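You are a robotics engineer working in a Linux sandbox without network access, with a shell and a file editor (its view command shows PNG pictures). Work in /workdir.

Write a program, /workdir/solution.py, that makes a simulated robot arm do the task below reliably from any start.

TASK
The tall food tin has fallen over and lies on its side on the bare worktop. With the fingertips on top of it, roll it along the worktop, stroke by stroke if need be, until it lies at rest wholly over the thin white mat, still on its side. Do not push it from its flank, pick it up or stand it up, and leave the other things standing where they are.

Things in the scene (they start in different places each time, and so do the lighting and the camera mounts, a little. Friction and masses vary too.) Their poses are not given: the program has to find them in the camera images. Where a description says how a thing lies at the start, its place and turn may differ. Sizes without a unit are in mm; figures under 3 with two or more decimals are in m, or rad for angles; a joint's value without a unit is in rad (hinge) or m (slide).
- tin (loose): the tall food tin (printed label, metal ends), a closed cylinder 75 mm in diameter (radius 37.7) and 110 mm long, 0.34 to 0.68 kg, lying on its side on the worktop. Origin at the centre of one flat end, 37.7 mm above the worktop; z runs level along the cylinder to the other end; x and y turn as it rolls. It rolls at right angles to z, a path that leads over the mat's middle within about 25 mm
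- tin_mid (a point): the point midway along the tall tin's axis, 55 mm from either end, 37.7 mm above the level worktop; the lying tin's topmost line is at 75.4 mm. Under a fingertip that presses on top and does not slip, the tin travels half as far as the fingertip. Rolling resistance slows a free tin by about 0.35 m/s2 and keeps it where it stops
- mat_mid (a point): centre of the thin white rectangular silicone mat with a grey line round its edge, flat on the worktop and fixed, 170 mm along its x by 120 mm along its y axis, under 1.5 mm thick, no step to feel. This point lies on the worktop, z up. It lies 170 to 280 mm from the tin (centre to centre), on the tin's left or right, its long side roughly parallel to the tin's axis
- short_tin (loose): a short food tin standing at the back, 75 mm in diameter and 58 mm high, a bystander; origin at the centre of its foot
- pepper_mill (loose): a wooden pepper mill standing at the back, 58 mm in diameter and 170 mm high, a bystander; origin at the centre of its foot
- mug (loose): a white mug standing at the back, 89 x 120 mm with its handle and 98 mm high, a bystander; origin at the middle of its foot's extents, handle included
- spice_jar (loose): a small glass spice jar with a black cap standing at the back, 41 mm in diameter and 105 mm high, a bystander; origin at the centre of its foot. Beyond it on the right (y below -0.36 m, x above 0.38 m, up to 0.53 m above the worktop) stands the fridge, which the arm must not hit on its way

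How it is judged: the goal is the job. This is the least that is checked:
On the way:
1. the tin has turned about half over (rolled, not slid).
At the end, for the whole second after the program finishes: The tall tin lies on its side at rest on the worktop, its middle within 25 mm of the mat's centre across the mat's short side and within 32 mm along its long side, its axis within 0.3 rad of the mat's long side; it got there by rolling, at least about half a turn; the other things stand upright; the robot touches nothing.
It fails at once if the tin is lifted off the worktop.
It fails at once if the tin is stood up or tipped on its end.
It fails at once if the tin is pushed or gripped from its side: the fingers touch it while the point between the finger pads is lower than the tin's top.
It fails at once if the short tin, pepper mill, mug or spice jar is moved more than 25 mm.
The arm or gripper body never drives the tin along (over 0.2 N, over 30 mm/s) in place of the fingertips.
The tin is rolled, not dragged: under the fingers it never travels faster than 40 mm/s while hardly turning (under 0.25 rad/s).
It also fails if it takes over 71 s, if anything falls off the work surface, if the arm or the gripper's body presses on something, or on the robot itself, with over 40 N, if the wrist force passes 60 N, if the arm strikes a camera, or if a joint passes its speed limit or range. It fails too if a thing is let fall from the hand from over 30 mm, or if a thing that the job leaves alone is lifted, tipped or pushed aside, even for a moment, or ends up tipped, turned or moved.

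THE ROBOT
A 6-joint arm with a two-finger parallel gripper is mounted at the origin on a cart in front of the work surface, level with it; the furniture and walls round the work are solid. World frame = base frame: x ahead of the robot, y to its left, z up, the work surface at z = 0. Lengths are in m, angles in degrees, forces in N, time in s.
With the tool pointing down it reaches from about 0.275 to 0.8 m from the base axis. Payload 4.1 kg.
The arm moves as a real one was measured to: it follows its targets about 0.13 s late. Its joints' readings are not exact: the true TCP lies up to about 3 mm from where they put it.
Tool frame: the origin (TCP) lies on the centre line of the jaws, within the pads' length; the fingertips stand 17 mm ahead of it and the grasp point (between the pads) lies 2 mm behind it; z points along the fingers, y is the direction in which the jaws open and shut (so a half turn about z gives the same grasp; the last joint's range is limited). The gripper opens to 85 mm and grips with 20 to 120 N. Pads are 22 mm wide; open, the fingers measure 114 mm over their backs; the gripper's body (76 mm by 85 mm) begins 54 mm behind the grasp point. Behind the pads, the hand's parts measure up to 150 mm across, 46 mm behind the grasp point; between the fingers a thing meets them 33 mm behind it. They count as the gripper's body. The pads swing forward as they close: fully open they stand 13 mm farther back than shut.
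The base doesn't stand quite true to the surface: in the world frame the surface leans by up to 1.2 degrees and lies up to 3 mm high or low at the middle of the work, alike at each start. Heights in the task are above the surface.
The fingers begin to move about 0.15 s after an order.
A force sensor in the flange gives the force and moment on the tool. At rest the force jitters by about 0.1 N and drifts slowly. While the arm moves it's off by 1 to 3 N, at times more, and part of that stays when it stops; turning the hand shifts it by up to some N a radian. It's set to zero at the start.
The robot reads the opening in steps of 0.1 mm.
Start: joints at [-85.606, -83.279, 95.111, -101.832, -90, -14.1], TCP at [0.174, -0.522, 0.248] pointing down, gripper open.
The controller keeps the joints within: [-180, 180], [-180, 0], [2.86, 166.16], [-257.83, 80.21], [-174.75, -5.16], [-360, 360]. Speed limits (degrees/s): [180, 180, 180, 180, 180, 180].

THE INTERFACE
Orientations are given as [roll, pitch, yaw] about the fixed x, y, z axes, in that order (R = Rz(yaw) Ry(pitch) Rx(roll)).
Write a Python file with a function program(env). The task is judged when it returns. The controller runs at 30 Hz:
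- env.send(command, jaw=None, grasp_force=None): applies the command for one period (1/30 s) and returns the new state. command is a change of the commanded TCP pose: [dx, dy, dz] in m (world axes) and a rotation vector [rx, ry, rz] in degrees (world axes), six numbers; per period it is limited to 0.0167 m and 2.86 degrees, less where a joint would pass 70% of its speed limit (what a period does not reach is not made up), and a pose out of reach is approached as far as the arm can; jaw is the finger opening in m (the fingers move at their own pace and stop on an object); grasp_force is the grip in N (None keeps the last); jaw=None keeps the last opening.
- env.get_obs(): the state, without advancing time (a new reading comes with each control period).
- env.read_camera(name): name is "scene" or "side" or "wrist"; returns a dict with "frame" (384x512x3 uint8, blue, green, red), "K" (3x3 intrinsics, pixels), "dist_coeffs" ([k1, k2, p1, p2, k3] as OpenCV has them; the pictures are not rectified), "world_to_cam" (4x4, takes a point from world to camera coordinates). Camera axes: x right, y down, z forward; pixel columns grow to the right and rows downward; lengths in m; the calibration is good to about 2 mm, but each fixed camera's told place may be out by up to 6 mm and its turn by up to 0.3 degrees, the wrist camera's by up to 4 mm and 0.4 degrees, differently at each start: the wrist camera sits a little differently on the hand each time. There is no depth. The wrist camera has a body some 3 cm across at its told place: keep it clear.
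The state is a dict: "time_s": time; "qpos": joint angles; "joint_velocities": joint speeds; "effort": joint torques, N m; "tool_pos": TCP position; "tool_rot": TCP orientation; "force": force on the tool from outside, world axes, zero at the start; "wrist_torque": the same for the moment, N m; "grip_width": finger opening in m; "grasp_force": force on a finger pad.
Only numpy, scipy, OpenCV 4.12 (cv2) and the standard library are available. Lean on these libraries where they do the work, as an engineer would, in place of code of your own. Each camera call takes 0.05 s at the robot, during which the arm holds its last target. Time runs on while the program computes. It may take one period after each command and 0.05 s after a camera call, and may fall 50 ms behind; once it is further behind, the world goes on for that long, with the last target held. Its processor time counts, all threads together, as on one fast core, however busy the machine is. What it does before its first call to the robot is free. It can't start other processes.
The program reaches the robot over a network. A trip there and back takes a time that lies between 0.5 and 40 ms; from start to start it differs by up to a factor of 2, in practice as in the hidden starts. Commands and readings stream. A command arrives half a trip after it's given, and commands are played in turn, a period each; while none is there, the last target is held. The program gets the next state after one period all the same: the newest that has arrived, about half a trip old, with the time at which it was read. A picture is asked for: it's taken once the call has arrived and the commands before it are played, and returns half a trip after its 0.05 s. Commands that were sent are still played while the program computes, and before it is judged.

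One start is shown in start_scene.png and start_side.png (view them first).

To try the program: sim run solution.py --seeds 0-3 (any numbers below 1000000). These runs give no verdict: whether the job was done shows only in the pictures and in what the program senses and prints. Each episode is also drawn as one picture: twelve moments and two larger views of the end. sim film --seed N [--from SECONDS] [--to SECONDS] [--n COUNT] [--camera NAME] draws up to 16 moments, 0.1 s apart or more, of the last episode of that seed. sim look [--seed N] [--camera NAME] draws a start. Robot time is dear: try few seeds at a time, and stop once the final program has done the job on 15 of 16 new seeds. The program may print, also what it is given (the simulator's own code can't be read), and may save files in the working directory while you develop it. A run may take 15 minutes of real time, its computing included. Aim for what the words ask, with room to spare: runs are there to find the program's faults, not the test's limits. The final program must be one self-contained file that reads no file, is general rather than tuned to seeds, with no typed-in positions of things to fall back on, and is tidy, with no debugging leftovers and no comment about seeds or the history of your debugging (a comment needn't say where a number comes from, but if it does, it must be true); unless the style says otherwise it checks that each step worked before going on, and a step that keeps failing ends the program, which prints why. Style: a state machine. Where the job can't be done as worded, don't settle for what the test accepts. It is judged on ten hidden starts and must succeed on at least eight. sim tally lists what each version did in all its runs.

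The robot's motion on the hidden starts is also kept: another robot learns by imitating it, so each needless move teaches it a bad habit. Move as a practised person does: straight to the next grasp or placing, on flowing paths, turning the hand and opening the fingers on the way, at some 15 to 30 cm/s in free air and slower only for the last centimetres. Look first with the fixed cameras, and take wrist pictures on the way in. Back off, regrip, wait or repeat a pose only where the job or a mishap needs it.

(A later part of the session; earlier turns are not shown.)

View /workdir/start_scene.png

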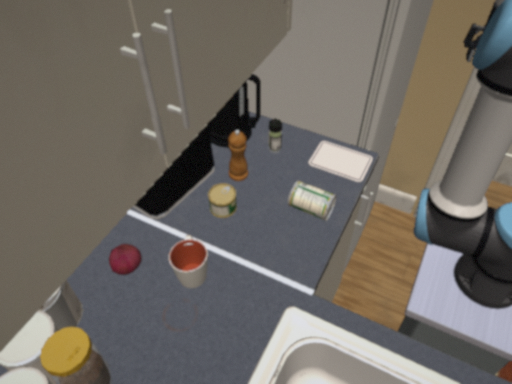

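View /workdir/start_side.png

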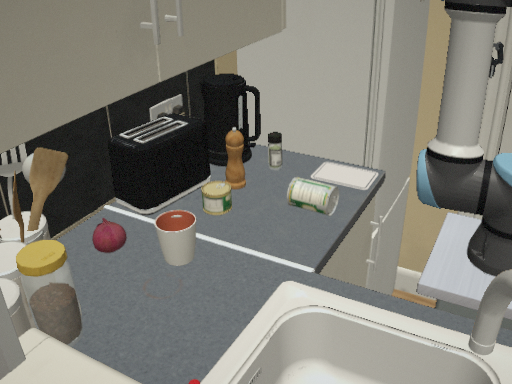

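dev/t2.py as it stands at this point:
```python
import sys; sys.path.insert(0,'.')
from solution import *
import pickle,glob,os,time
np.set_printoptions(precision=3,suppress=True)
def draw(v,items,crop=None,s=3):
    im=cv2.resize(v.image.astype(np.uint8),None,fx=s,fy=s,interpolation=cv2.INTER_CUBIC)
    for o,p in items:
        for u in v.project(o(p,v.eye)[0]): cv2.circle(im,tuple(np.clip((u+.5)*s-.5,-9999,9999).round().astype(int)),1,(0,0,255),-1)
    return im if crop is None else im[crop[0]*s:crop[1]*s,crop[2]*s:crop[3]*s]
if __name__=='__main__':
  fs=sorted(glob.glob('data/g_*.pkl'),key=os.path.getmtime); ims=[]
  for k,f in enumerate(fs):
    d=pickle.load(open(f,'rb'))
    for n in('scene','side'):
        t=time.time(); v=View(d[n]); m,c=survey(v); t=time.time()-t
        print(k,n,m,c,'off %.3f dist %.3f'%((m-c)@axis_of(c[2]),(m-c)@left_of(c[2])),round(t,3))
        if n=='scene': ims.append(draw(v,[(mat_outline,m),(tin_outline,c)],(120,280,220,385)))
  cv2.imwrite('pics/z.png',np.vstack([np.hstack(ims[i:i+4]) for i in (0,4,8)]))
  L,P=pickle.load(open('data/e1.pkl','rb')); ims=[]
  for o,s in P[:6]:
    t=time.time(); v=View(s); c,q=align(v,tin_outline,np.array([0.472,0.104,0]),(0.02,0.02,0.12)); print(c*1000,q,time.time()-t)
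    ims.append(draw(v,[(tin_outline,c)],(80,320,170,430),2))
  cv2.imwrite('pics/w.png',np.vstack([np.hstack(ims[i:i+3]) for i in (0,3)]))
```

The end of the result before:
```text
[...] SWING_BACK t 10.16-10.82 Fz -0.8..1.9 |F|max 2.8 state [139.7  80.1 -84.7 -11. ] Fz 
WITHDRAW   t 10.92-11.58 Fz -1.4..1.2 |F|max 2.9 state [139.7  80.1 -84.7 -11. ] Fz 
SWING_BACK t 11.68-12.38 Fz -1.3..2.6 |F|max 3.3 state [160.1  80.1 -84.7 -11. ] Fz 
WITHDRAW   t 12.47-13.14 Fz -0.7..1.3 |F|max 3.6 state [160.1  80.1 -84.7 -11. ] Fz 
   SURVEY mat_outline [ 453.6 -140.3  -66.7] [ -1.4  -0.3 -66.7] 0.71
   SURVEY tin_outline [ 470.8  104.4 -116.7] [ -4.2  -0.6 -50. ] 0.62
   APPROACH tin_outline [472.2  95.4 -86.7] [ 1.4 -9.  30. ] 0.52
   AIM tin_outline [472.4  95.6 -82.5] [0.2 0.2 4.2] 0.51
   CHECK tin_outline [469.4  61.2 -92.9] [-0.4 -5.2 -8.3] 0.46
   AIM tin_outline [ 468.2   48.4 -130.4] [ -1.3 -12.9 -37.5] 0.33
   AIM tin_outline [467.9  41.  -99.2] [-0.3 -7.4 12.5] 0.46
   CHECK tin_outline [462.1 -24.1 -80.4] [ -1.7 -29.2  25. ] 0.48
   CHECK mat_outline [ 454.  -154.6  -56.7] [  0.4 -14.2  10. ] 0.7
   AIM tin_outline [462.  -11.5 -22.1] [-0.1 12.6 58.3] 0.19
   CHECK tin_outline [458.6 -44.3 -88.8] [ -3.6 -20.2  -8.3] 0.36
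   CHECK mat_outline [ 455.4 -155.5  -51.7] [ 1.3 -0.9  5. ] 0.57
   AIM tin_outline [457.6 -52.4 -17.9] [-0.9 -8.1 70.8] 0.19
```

```bash
cd /workdir; (cat solution.py; cat <<'E'
import pickle
def program(env):
    j=Job(env); j.survey(); j.approach(); j.aim(); arm,tr=j.arm,j.track
    log=[];pics=[]
    def st(p):
        arm.step(p); log.append([arm.obs['time_s'],tr.station(p),tr.station(arm.tip),p[2],arm.tip[2],arm.force@tr.axis,arm.force@tr.ahead,arm.force[2]])
    def pic():
        s=env.read_camera('wrist'); pics.append((tr.station(arm.tip),s))
    for rep in range(2):
        c=tr.state[0]+tr.state[3]
        p=tr.point(c-0.027,0.074); a=arm.target.copy()
        if rep: j.arm.follow(bezier([a,a+0.025*UP,p+0.02*UP,p])[0],1.0)
        else: j.arm.follow(lambda s:a+s*(p-a),0.5)
        for _ in range(8): st(p)
        pic(); arm.force_zero=np.array(arm.obs['force'])
        while arm.force[2]<6 and p[2]>0.058: p=p-UP*0.0002; st(p)
        for _ in range(15): p=p+UP*(arm.force[2]-12)*8e-6; st(p)
        pic(); zr=0.25
        ds=0.0005
        for i in range(220):
            e=arm.force[2]-12
            zr+=e*6e-4
            p=p+ds*tr.ahead+UP*(e*9e-6+ds*zr)+tr.axis*(arm.force@tr.axis)*6e-6; st(p)
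            if i%22==21: pic()
            if arm.force[2]>35: break
        for _ in range(20): p=p+UP*0.0005; st(p)
        pic()
        tr.state[0]+=0.055; j.find_tin(View(pics[-1][1]),(0.01,0.02,0.05),0.5); tr.state[0]+=tr.state[3]; tr.state[3]=0
    pickle.dump((np.array(log),pics,tr.origin,tr.heading,tr.ahead),open('/workdir/data/e2.pkl','wb'))
E
) > dev/e2.py; sim run dev/e2.py --seeds 2; python3 - <<'E'
import sys; sys.path[:0]=['.','dev']
from t2 import *
np.set_printoptions(precision=2,suppress=True,linewidth=200,threshold=99999)
L,P,o,h,ah=pickle.load(open('data/e2.pkl','rb'))
L[:,1:5]*=1000
print(np.c_[L,L[:,4]+L[:,7]/31][::5])
p=np.array([0.472,0.095,h]);ims=[]
for s,sh in P:
    v=View(sh);p,q=align(v,tin_outline,p,(0.008,0.012,0.05)); c=(centre_of(p)-o)@ah; print('%.1f tin %.1f u %.1f'%(s*1000,c*1000,(s-c)*1000),p*1000,round(q,2)); ims.append(draw(v,[(tin_outline,p)],(60,330,150,480),1))
cv2.imwrite('pics/w.png',np.vstack([np.hstack(ims[i:i+6]) for i in (0,6,12,18)]))
E
```

View /workdir/pics/w.png

```text
seed 2: ran (29.7 s)
  peaks (forces smoothed over 0.04 s; joint_speed as a share of its limit): {'wrist_N': 14.87, 'joint_speed': 0.35}
seed 2 drawn, picture: /workdir/pics/film_15_2.png
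1 run
[[  4.38 -18.29 -17.95  74.    74.33   0.22  -1.21   0.95  74.36]
 [  4.54 -18.29 -18.26  74.    74.01   0.66  -0.99   1.21  74.05]
 [  4.78 -18.29 -18.29  73.4   73.94   0.89  -0.18  -0.28  73.93]
 [  4.94 -18.29 -18.28  72.4   73.14  -0.11   0.32  -0.22  73.13]
 [  5.11 -18.29 -18.29  71.4   72.15  -0.19   0.59  -1.21  72.11]
 [  5.28 -18.29 -18.29  70.4   71.15  -0.91   0.51  -0.41  71.13]
 [  5.44 -18.29 -18.29  69.4   70.15  -1.65  -0.31  -0.12  70.14]
 [  5.61 -18.29 -18.28  68.4   69.15  -1.27   0.14  -0.66  69.13]
 [  5.78 -18.29 -18.28  67.4   68.15  -0.96   0.75  -0.17  68.14]
 [  5.94 -18.29 -18.29  66.4   67.15  -1.62  -0.11  -0.23  67.14]
 [  6.11 -18.29 -18.28  65.4   66.15  -1.07  -0.24  -0.71  66.12]
 [  6.28 -18.29 -18.3   64.4   65.18  -0.49   0.41  -0.21  65.18]
 [  6.44 -18.29 -18.4   63.4   64.39  -1.96  -1.04   3.61  64.51]
 [  6.61 -18.29 -18.58  62.71  63.69  -4.94  -2.36   7.81  63.94]
 [  6.78 -18.29 -18.66  62.58  63.45  -4.17  -3.17   9.17  63.74]
 [  6.94 -18.29 -18.69  62.48  63.37  -4.04  -3.47   9.99  63.69]
 [  7.17 -17.29 -18.62  62.65  63.32  -3.95  -3.47  10.19  63.65]
 [  7.33 -14.79 -17.03  63.22  63.74  -4.57  -4.29  10.47  64.08]
 [  7.5  -12.29 -14.59  63.8   64.39  -4.3   -4.14  11.73  64.77]
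 [  7.67  -9.79 -12.08  64.41  65.04  -3.61  -3.98  11.92  65.42]
 [  7.83  -7.29  -9.55  65.01  65.69  -3.42  -2.97  12.12  66.09]
 [  8.06  -4.79  -6.9   65.64  66.37  -2.59  -3.85  12.94  66.79]
 [  8.22  -2.29  -4.46  66.28  66.96  -2.68  -2.53  11.23  67.32]
 [  8.39   0.21  -1.92  66.83  67.55  -1.12  -2.66  10.51  67.89]
 [  8.56   2.71   0.63  67.35  68.07  -1.32  -1.95   9.57  68.38]
 [  8.79   5.21   3.53  67.81  68.63  -0.37  -1.5    9.96  68.95]
 [  8.96   7.71   5.71  68.27  69.    -0.78  -2.09   8.8   69.29]
 [  9.12  10.21   8.22  68.69  69.4    0.05  -0.92   8.58  69.68]
 [  9.29  12.71  10.75  69.02  69.77   0.07  -0.86   7.95  70.02]
 [  9.52  15.21  14.01  69.34  70.14  -0.67  -0.21   8.18  70.41]
 [  9.68  17.71  15.86  69.62  70.35   0.5   -1.03   7.85  70.61]
 [  9.85  20.21  18.32  69.85  70.58  -0.05  -0.85   6.88  70.8 ]
 [ 10.02  22.71  20.83  69.99  70.76  -0.36  -0.66   7.09  70.99]
 [ 10.18  25.21  23.34  70.11  70.9   -0.45   0.33   6.79  71.12]
 [ 10.41  27.71  26.06  70.2   71.01  -0.37  -0.5    7.53  71.25]
 [ 10.57  30.21  28.37  70.25  71.08  -0.35  -0.25   6.99  71.31]
 [ 10.74  32.71  30.87  70.28  71.13  -0.31  -0.72   7.41  71.37]
 [ 10.91  35.21  33.38  70.3   71.17  -0.76   0.6    8.06  71.43]
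 [ 11.14  37.71  36.46  70.32  71.2   -1.02  -0.43   8.14  71.46]
 [ 11.31  40.21  38.43  70.32  71.2   -1.18   0.13   9.17  71.5 ]
 [ 11.47  42.71  40.9   70.29  71.2   -1.22   0.62   8.38  71.47]
 [ 11.64  45.21  43.41  70.21  71.16  -1.04  -0.66   7.54  71.4 ]
 [ 11.81  47.71  45.91  70.11  71.09  -0.1    0.31   9.34  71.39]
 [ 12.03  50.21  48.54  70.04  71.01  -0.19   0.47   8.84  71.3 ]
 [ 12.2   52.71  50.94  69.88  70.92  -1.01   0.33   8.6   71.2 ]
 [ 12.37  55.21  53.45  69.74  70.77  -1.33  -0.18   8.97  71.06]
 [ 12.53  57.71  55.96  69.57  70.61  -1.18   0.79   8.39  70.88]
 [ 12.77  60.21  58.85  69.37  70.41  -1.13   0.41   9.08  70.7 ]
 [ 12.93  62.71  61.02  69.16  70.23  -1.28   1.4    8.71  70.51]
 [ 13.1   65.21  63.51  68.89  70.    -0.36   0.61   8.56  70.28]
 [ 13.27  67.71  66.03  68.6   69.72  -1.13   0.12   8.36  69.99]
 [ 13.49  70.21  69.29  68.28  69.32  -0.94   1.15   8.21  69.59]
 [ 13.66  72.71  71.13  67.91  69.07   0.21   0.5    7.87  69.32]
 [ 13.82  75.21  73.58  67.49  68.7    0.02   2.15   7.54  68.94]
 [ 13.99  77.71  76.1   67.05  68.27  -1.04   1.06   7.73  68.52]
 [ 14.16  80.21  78.62  66.59  67.83   0.42   1.51   8.79  68.11]
 [ 14.38  82.71  81.34  66.11  67.31  -0.74   1.54   8.09  67.58]
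 [ 14.55  85.21  83.66  65.59  66.85  -1.29   1.56   7.51  67.09]
 [ 14.72  87.71  86.16  65.04  66.32   0.04   1.77   7.3   66.55]
 [ 14.88  90.21  88.68  64.43  65.75  -1.06   2.02   7.58  66.  ]
 [ 15.12  91.71  91.75  65.06  65.04  -1.74   1.82   7.58  65.28]
 [ 15.28  91.71  91.82  67.56  66.15  -0.28  -0.18   0.02  66.15]
 [ 15.45  91.71  91.72  70.06  68.2   -0.72   0.18  -0.44  68.19]
 [ 15.62  91.71  91.72  72.56  70.69  -1.05   0.1   -1.15  70.65]
 [ 16.84  37.6   37.77  74.    74.62  -1.43   0.78  -1.28  74.58]
 [ 17.01  37.6   37.61  74.    74.03  -1.13   0.59  -0.95  74.  ]
 [ 17.23  37.6   37.6   73.2   73.83  -0.03  -0.48  -0.15  73.82]
 [ 17.4   37.6   37.6   72.2   72.95  -0.4   -0.66  -0.18  72.94]
 [ 17.57  37.6   37.6   71.2   71.95   0.23  -0.67  -0.36  71.94]
 [ 17.73  37.6   37.61  70.2   70.95  -0.02  -0.43  -0.08  70.95]
 [ 17.9   37.6   37.6   69.2   69.95  -0.55  -0.7    0.13  69.96]
 [ 18.07  37.6   37.6   68.2   68.95   0.28  -0.48   0.74  68.97]
 [ 18.23  37.6   37.6   67.2   67.96   0.57  -1.06   1.    67.99]
 [ 18.4   37.6   37.6   66.2   66.95   0.01  -1.34   0.49  66.97]
 [ 18.57  37.6   37.6   65.2   65.96  -0.1   -1.58  -0.08  65.95]
 [ 18.73  37.6   37.6   64.2   64.95   0.24  -1.16  -0.04  64.95]
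 [ 18.9   37.6   37.61  63.2   63.96  -0.05  -1.54   0.32  63.97]
 [ 19.07  37.6   37.54  62.2   63.11  -1.27  -1.87   3.37  63.22]
 [ 19.23  37.6   37.4   61.51  62.38  -2.79  -3.69   7.88  62.63]
 [ 19.4   37.6   37.32  61.38  62.12  -2.48  -4.13   9.49  62.42]
 [ 19.57  37.6   37.31  61.28  62.03  -2.92  -4.67   9.43  62.33]
 [ 19.8   38.6   37.38  61.45  61.96  -2.93  -4.8   10.32  62.3 ]
 [ 19.97  41.1   38.96  61.98  62.37  -2.88  -5.51  10.07  62.7 ]
 [ 20.13  43.6   41.37  62.55  63.    -3.71  -5.21  12.16  63.39]
 [ 20.3   46.1   43.88  63.17  63.69  -3.72  -4.94  13.3   64.12]
 [ 20.47  48.6   46.4   63.85  64.38  -2.91  -5.35  13.58  64.82]
 [ 20.69  51.1   49.07  64.53  65.12  -1.95  -5.14  12.36  65.52]
 [ 20.86  53.6   51.5   65.19  65.76  -2.07  -3.59  12.18  66.15]
 [ 21.02  56.1   54.03  65.84  66.41  -0.73  -5.45  12.19  66.8 ]
 [ 21.19  58.6   56.58  66.45  67.02  -1.27  -3.51  10.98  67.37]
 [ 21.42  61.1   59.46  67.    67.64   0.67  -3.77   9.61  67.95]
 [ 21.58  63.6   61.68  67.51  68.08  -0.1   -2.55   9.28  68.38]
 [ 21.75  66.1   64.18  67.99  68.53   0.08  -2.43   9.08  68.82]
 [ 21.92  68.6   66.71  68.41  68.95   1.75  -1.4    8.39  69.22]
 [ 22.15  71.1   70.04  68.76  69.43   0.66  -2.27   8.52  69.7 ]
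 [ 22.32  73.6   71.82  69.1   69.66   0.95  -2.1    7.29  69.89]
 [ 22.48  76.1   74.26  69.36  69.91   0.72  -1.02   6.45  70.11]
 [ 22.65  78.6   76.76  69.55  70.13   0.27  -1.33   6.97  70.36]
 [ 22.82  81.1   79.28  69.74  70.32   1.01  -1.89   7.76  70.57]
 [ 23.04  83.6   81.99  69.88  70.5    0.52  -1.83   6.94  70.73]
 [ 23.21  86.1   84.31  69.99  70.62   0.94  -1.76   6.92  70.84]
 [ 23.38  88.6   86.81  70.05  70.7    0.32  -2.14   7.29  70.94]
 [ 23.54  91.1   89.32  70.09  70.76   0.36  -1.29   7.49  71.  ]
 [ 23.77  93.6   92.36  70.1   70.8   -0.4   -1.21   7.97  71.06]
 [ 23.93  96.1   94.37  70.12  70.81  -0.41  -1.09   7.46  71.05]
 [ 24.1   98.6   96.84  70.06  70.81   0.13  -1.04   7.86  71.06]
 [ 24.27 101.1   99.35  70.02  70.78  -0.39  -1.28   7.71  71.03]
 [ 24.43 103.6  101.85  69.95  70.75  -0.63  -0.9    8.45  71.03]
 [ 24.67 106.1  104.49  69.88  70.69  -0.39   0.15   8.8   70.98]
 [ 24.83 108.6  106.89  69.76  70.63  -0.86  -1.14   8.9   70.91]
 [ 25.   111.1  109.39  69.65  70.52  -0.39  -1.67   8.84  70.81]
 [ 25.17 113.6  111.89  69.5   70.41   0.19  -1.01   8.36  70.68]
 [ 25.39 116.1  114.76  69.3   70.23  -0.86  -0.85   8.8   70.51]
 [ 25.56 118.6  116.96  69.13  70.07  -0.52   0.06  10.1   70.4 ]
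 [ 25.73 121.1  119.45  68.95  69.9   -0.77  -0.48   8.5   70.18]
 [ 25.89 123.6  121.96  68.7   69.69   0.63  -0.46   8.49  69.96]
 [ 26.12 126.1  125.21  68.44  69.35   0.29   0.97   8.47  69.62]
 [ 26.28 128.6  127.05  68.12  69.13  -0.66   0.02   7.23  69.37]
 [ 26.45 131.1  129.51  67.75  68.8   -0.11   0.43   7.79  69.05]
 [ 26.62 133.6  132.02  67.35  68.43  -0.23   1.24   8.09  68.7 ]
 [ 26.78 136.1  134.53  66.95  68.04  -0.21   0.93   9.    68.33]
 [ 27.02 138.6  137.26  66.53  67.59  -0.25   0.59   7.28  67.82]
 [ 27.18 141.1  139.56  66.03  67.17   0.08   0.21   7.77  67.42]
 [ 27.35 143.6  142.06  65.51  66.67  -0.45   0.28   7.28  66.91]
 [ 27.52 146.1  144.59  64.95  66.14   0.28   0.53   8.04  66.4 ]
 [ 27.74 147.6  147.6   65.61  65.5    0.48  -0.06   7.91  65.76]
 [ 27.91 147.6  147.7   68.11  66.62   0.73  -0.9    1.3   66.66]
 [ 28.07 147.6  147.6   70.61  68.75   0.46  -1.39  -0.53  68.73]
 [ 28.24 147.6  147.61  73.11  71.26   0.13  -0.76  -0.29  71.25]]
-18.3 tin 7.8 u -26.1 [ 472.15   96.39 -109.58] 0.46
-18.7 tin 7.8 u -26.5 [ 472.15   96.39 -101.25] 0.46
-9.6 tin 13.3 u -22.8 [471.81  90.96 -88.75] 0.52
1.6 tin 20.3 u -18.6 [471.41  83.97 -76.25] 0.48
12.8 tin 25.3 u -12.5 [ 470.25   79.03 -101.25] 0.51
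23.8 tin 31.3 u -7.5 [470.19  73.   -88.75] 0.48
34.9 tin 37.3 u -2.5 [468.88  67.08 -92.92] 0.5
45.9 tin 41.5 u 4.4 [469.82  62.78 -88.75] 0.55
57.0 tin 48.3 u 8.6 [468.44  56.07 -97.08] 0.55
68.0 tin 54.5 u 13.5 [467.28  49.95 -80.42] 0.5
79.1 tin 60.3 u 18.8 [466.81  44.17 -97.08] 0.53
90.2 tin 66.5 u 23.7 [ 466.76   37.94 -101.25] 0.54
91.7 tin 67.1 u 24.6 [466.15  37.39 -88.75] 0.56
37.6 tin 65.4 u -27.8 [ 466.84   39.12 -105.42] 0.46
37.3 tin 64.6 u -27.3 [ 466.92   39.92 -101.25] 0.44
46.4 tin 70.0 u -23.6 [ 466.91   34.5  -101.25] 0.49
57.6 tin 76.5 u -18.9 [ 466.02   27.97 -105.42] 0.51
68.7 tin 82.7 u -14.0 [465.36  21.81 -97.08] 0.5
79.8 tin 88.7 u -9.0 [464.78  15.84 -97.08] 0.46
90.8 tin 94.5 u -3.7 [464.22  10.06 -97.08] 0.48
101.9 tin 99.9 u 1.9 [ 463.69    4.69 -105.42] 0.5
112.9 tin 105.7 u 7.2 [ 463.3    -1.1  -101.25] 0.51
124.0 tin 111.7 u 12.3 [462.47  -7.03 -92.92] 0.57
135.0 tin 117.3 u 17.7 [ 462.51  -12.66 -101.25] 0.55
146.1 tin 123.9 u 22.2 [ 461.61  -19.18 -105.42] 0.58
147.6 tin 124.5 u 23.1 [461.54 -19.78 -92.92] 0.6
```

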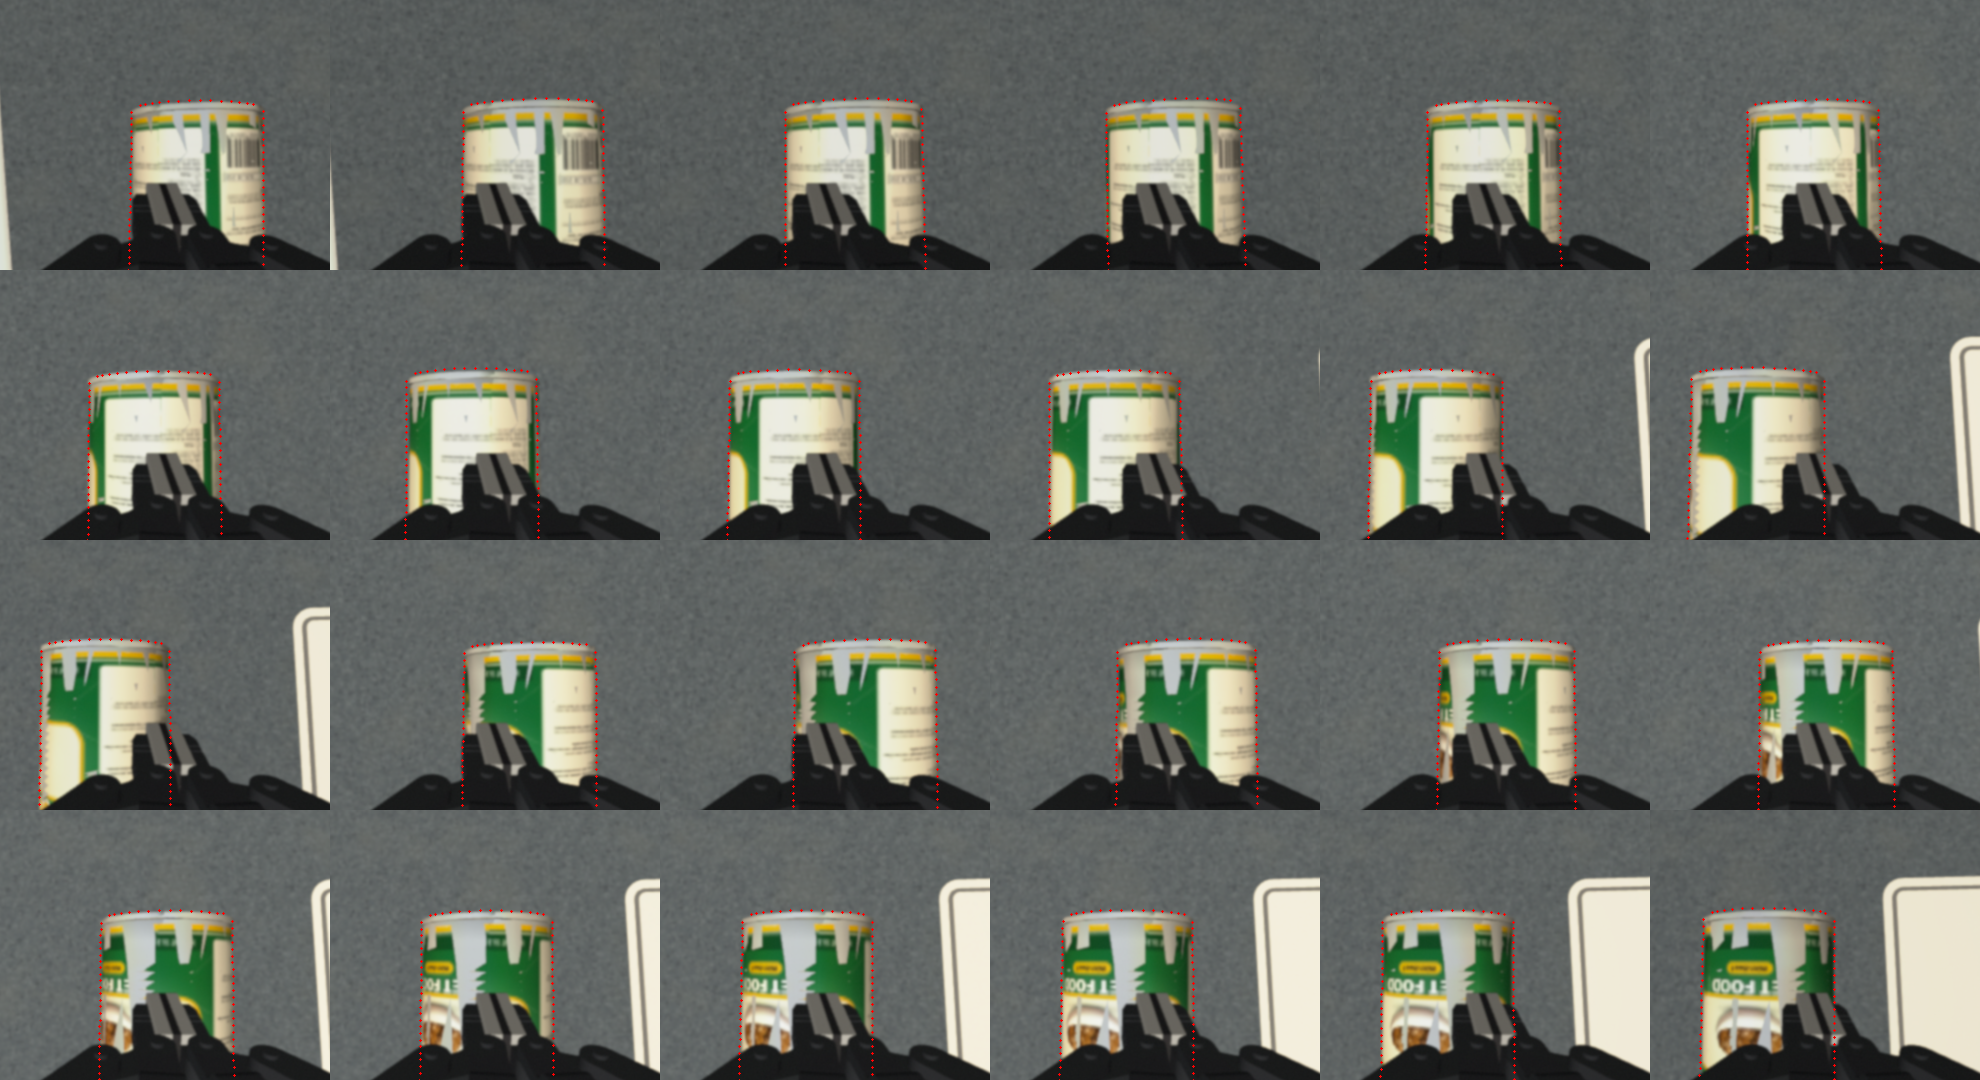

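```bash
cd /workdir; python3 - <<'E'
import pickle,numpy as np
from scipy.optimize import least_squares
np.set_printoptions(precision=2,suppress=True,linewidth=200)
L,P,o,h,ah=pickle.load(open('data/e2.pkl','rb')); L[:,1:5]*=1000
R=37.7
A=[L[(L[:,0]>a)&(L[:,0]<b)] for a,b in ((7.2,15.0),(19.85,27.6))]
def res(p,w=None,r=None):
    w=p[4] if w is None else w; r=p[5] if r is None else r
    u=np.linspace(-40,40,801); ov=np.clip(abs(u)-w,0,.97*R); th=np.arcsin(ov/(R+r))
    roll=np.sign(u)*(np.minimum(abs(u),w)+R*th); drop=(R+r)*(1-np.cos(th))
    return np.concatenate([a[:,4]+a[:,7]/31-(p[2]+p[3]*a[:,2]/2000-np.interp(a[:,2]-s0,u+roll,drop)) for a,s0 in zip(A,p[:2])])
for kw in ({},dict(r=0),dict(r=0,w=2),dict(r=0,w=3),dict(r=0,w=8)):
    f=least_squares(res,[39,95,71,0,3,0.1],kwargs=kw); print(kw,f.x,f.fun.std()); print(f.fun[::20])
E
```

```text
{} [ 40.25  99.43  71.62 -13.42   3.18  42.55] 0.06752565586923467
[ 0.09 -0.02  0.    0.05 -0.02  0.01  0.1  -0.05 -0.12 -0.1   0.03  0.05 -0.08  0.02  0.08  0.03  0.01  0.07 -0.04 -0.11 -0.07  0.06]
{'r': 0} [ 40.04  99.07  71.51 -13.24   4.75   0.1 ] 0.1330497863797473
[ 0.34 -0.01 -0.1  -0.07 -0.07  0.12  0.22  0.   -0.17 -0.18  0.03  0.29 -0.09 -0.11 -0.07 -0.06  0.08  0.18  0.03 -0.15 -0.13  0.07]
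{'r': 0, 'w': 2} [ 39.29  97.72  72.28 -13.5    3.     0.1 ] 0.5798087812665778
[ 1.31  0.57  0.13 -0.17 -0.49 -0.61 -0.55 -0.54 -0.29  0.15  0.82  1.11  0.39  0.03 -0.23 -0.48 -0.61 -0.58 -0.54 -0.25  0.24  0.94]
{'r': 0, 'w': 3} [ 39.51  98.14  71.97 -13.3    3.     0.1 ] 0.3768539583180956
[ 0.94  0.35  0.05 -0.14 -0.33 -0.34 -0.24 -0.35 -0.25  0.03  0.53  0.79  0.2  -0.03 -0.17 -0.32 -0.35 -0.28 -0.34 -0.22  0.1   0.62]
{'r': 0, 'w': 8} [ 42.1  101.97  70.94 -15.45   3.     0.1 ] 0.5891642230441735
[-0.59 -0.57 -0.34  0.01  0.33  0.72  0.83  0.6  -0.   -0.58 -0.96 -0.36 -0.43 -0.17  0.15  0.39  0.75  0.86  0.71  0.17 -0.44 -0.88]
```

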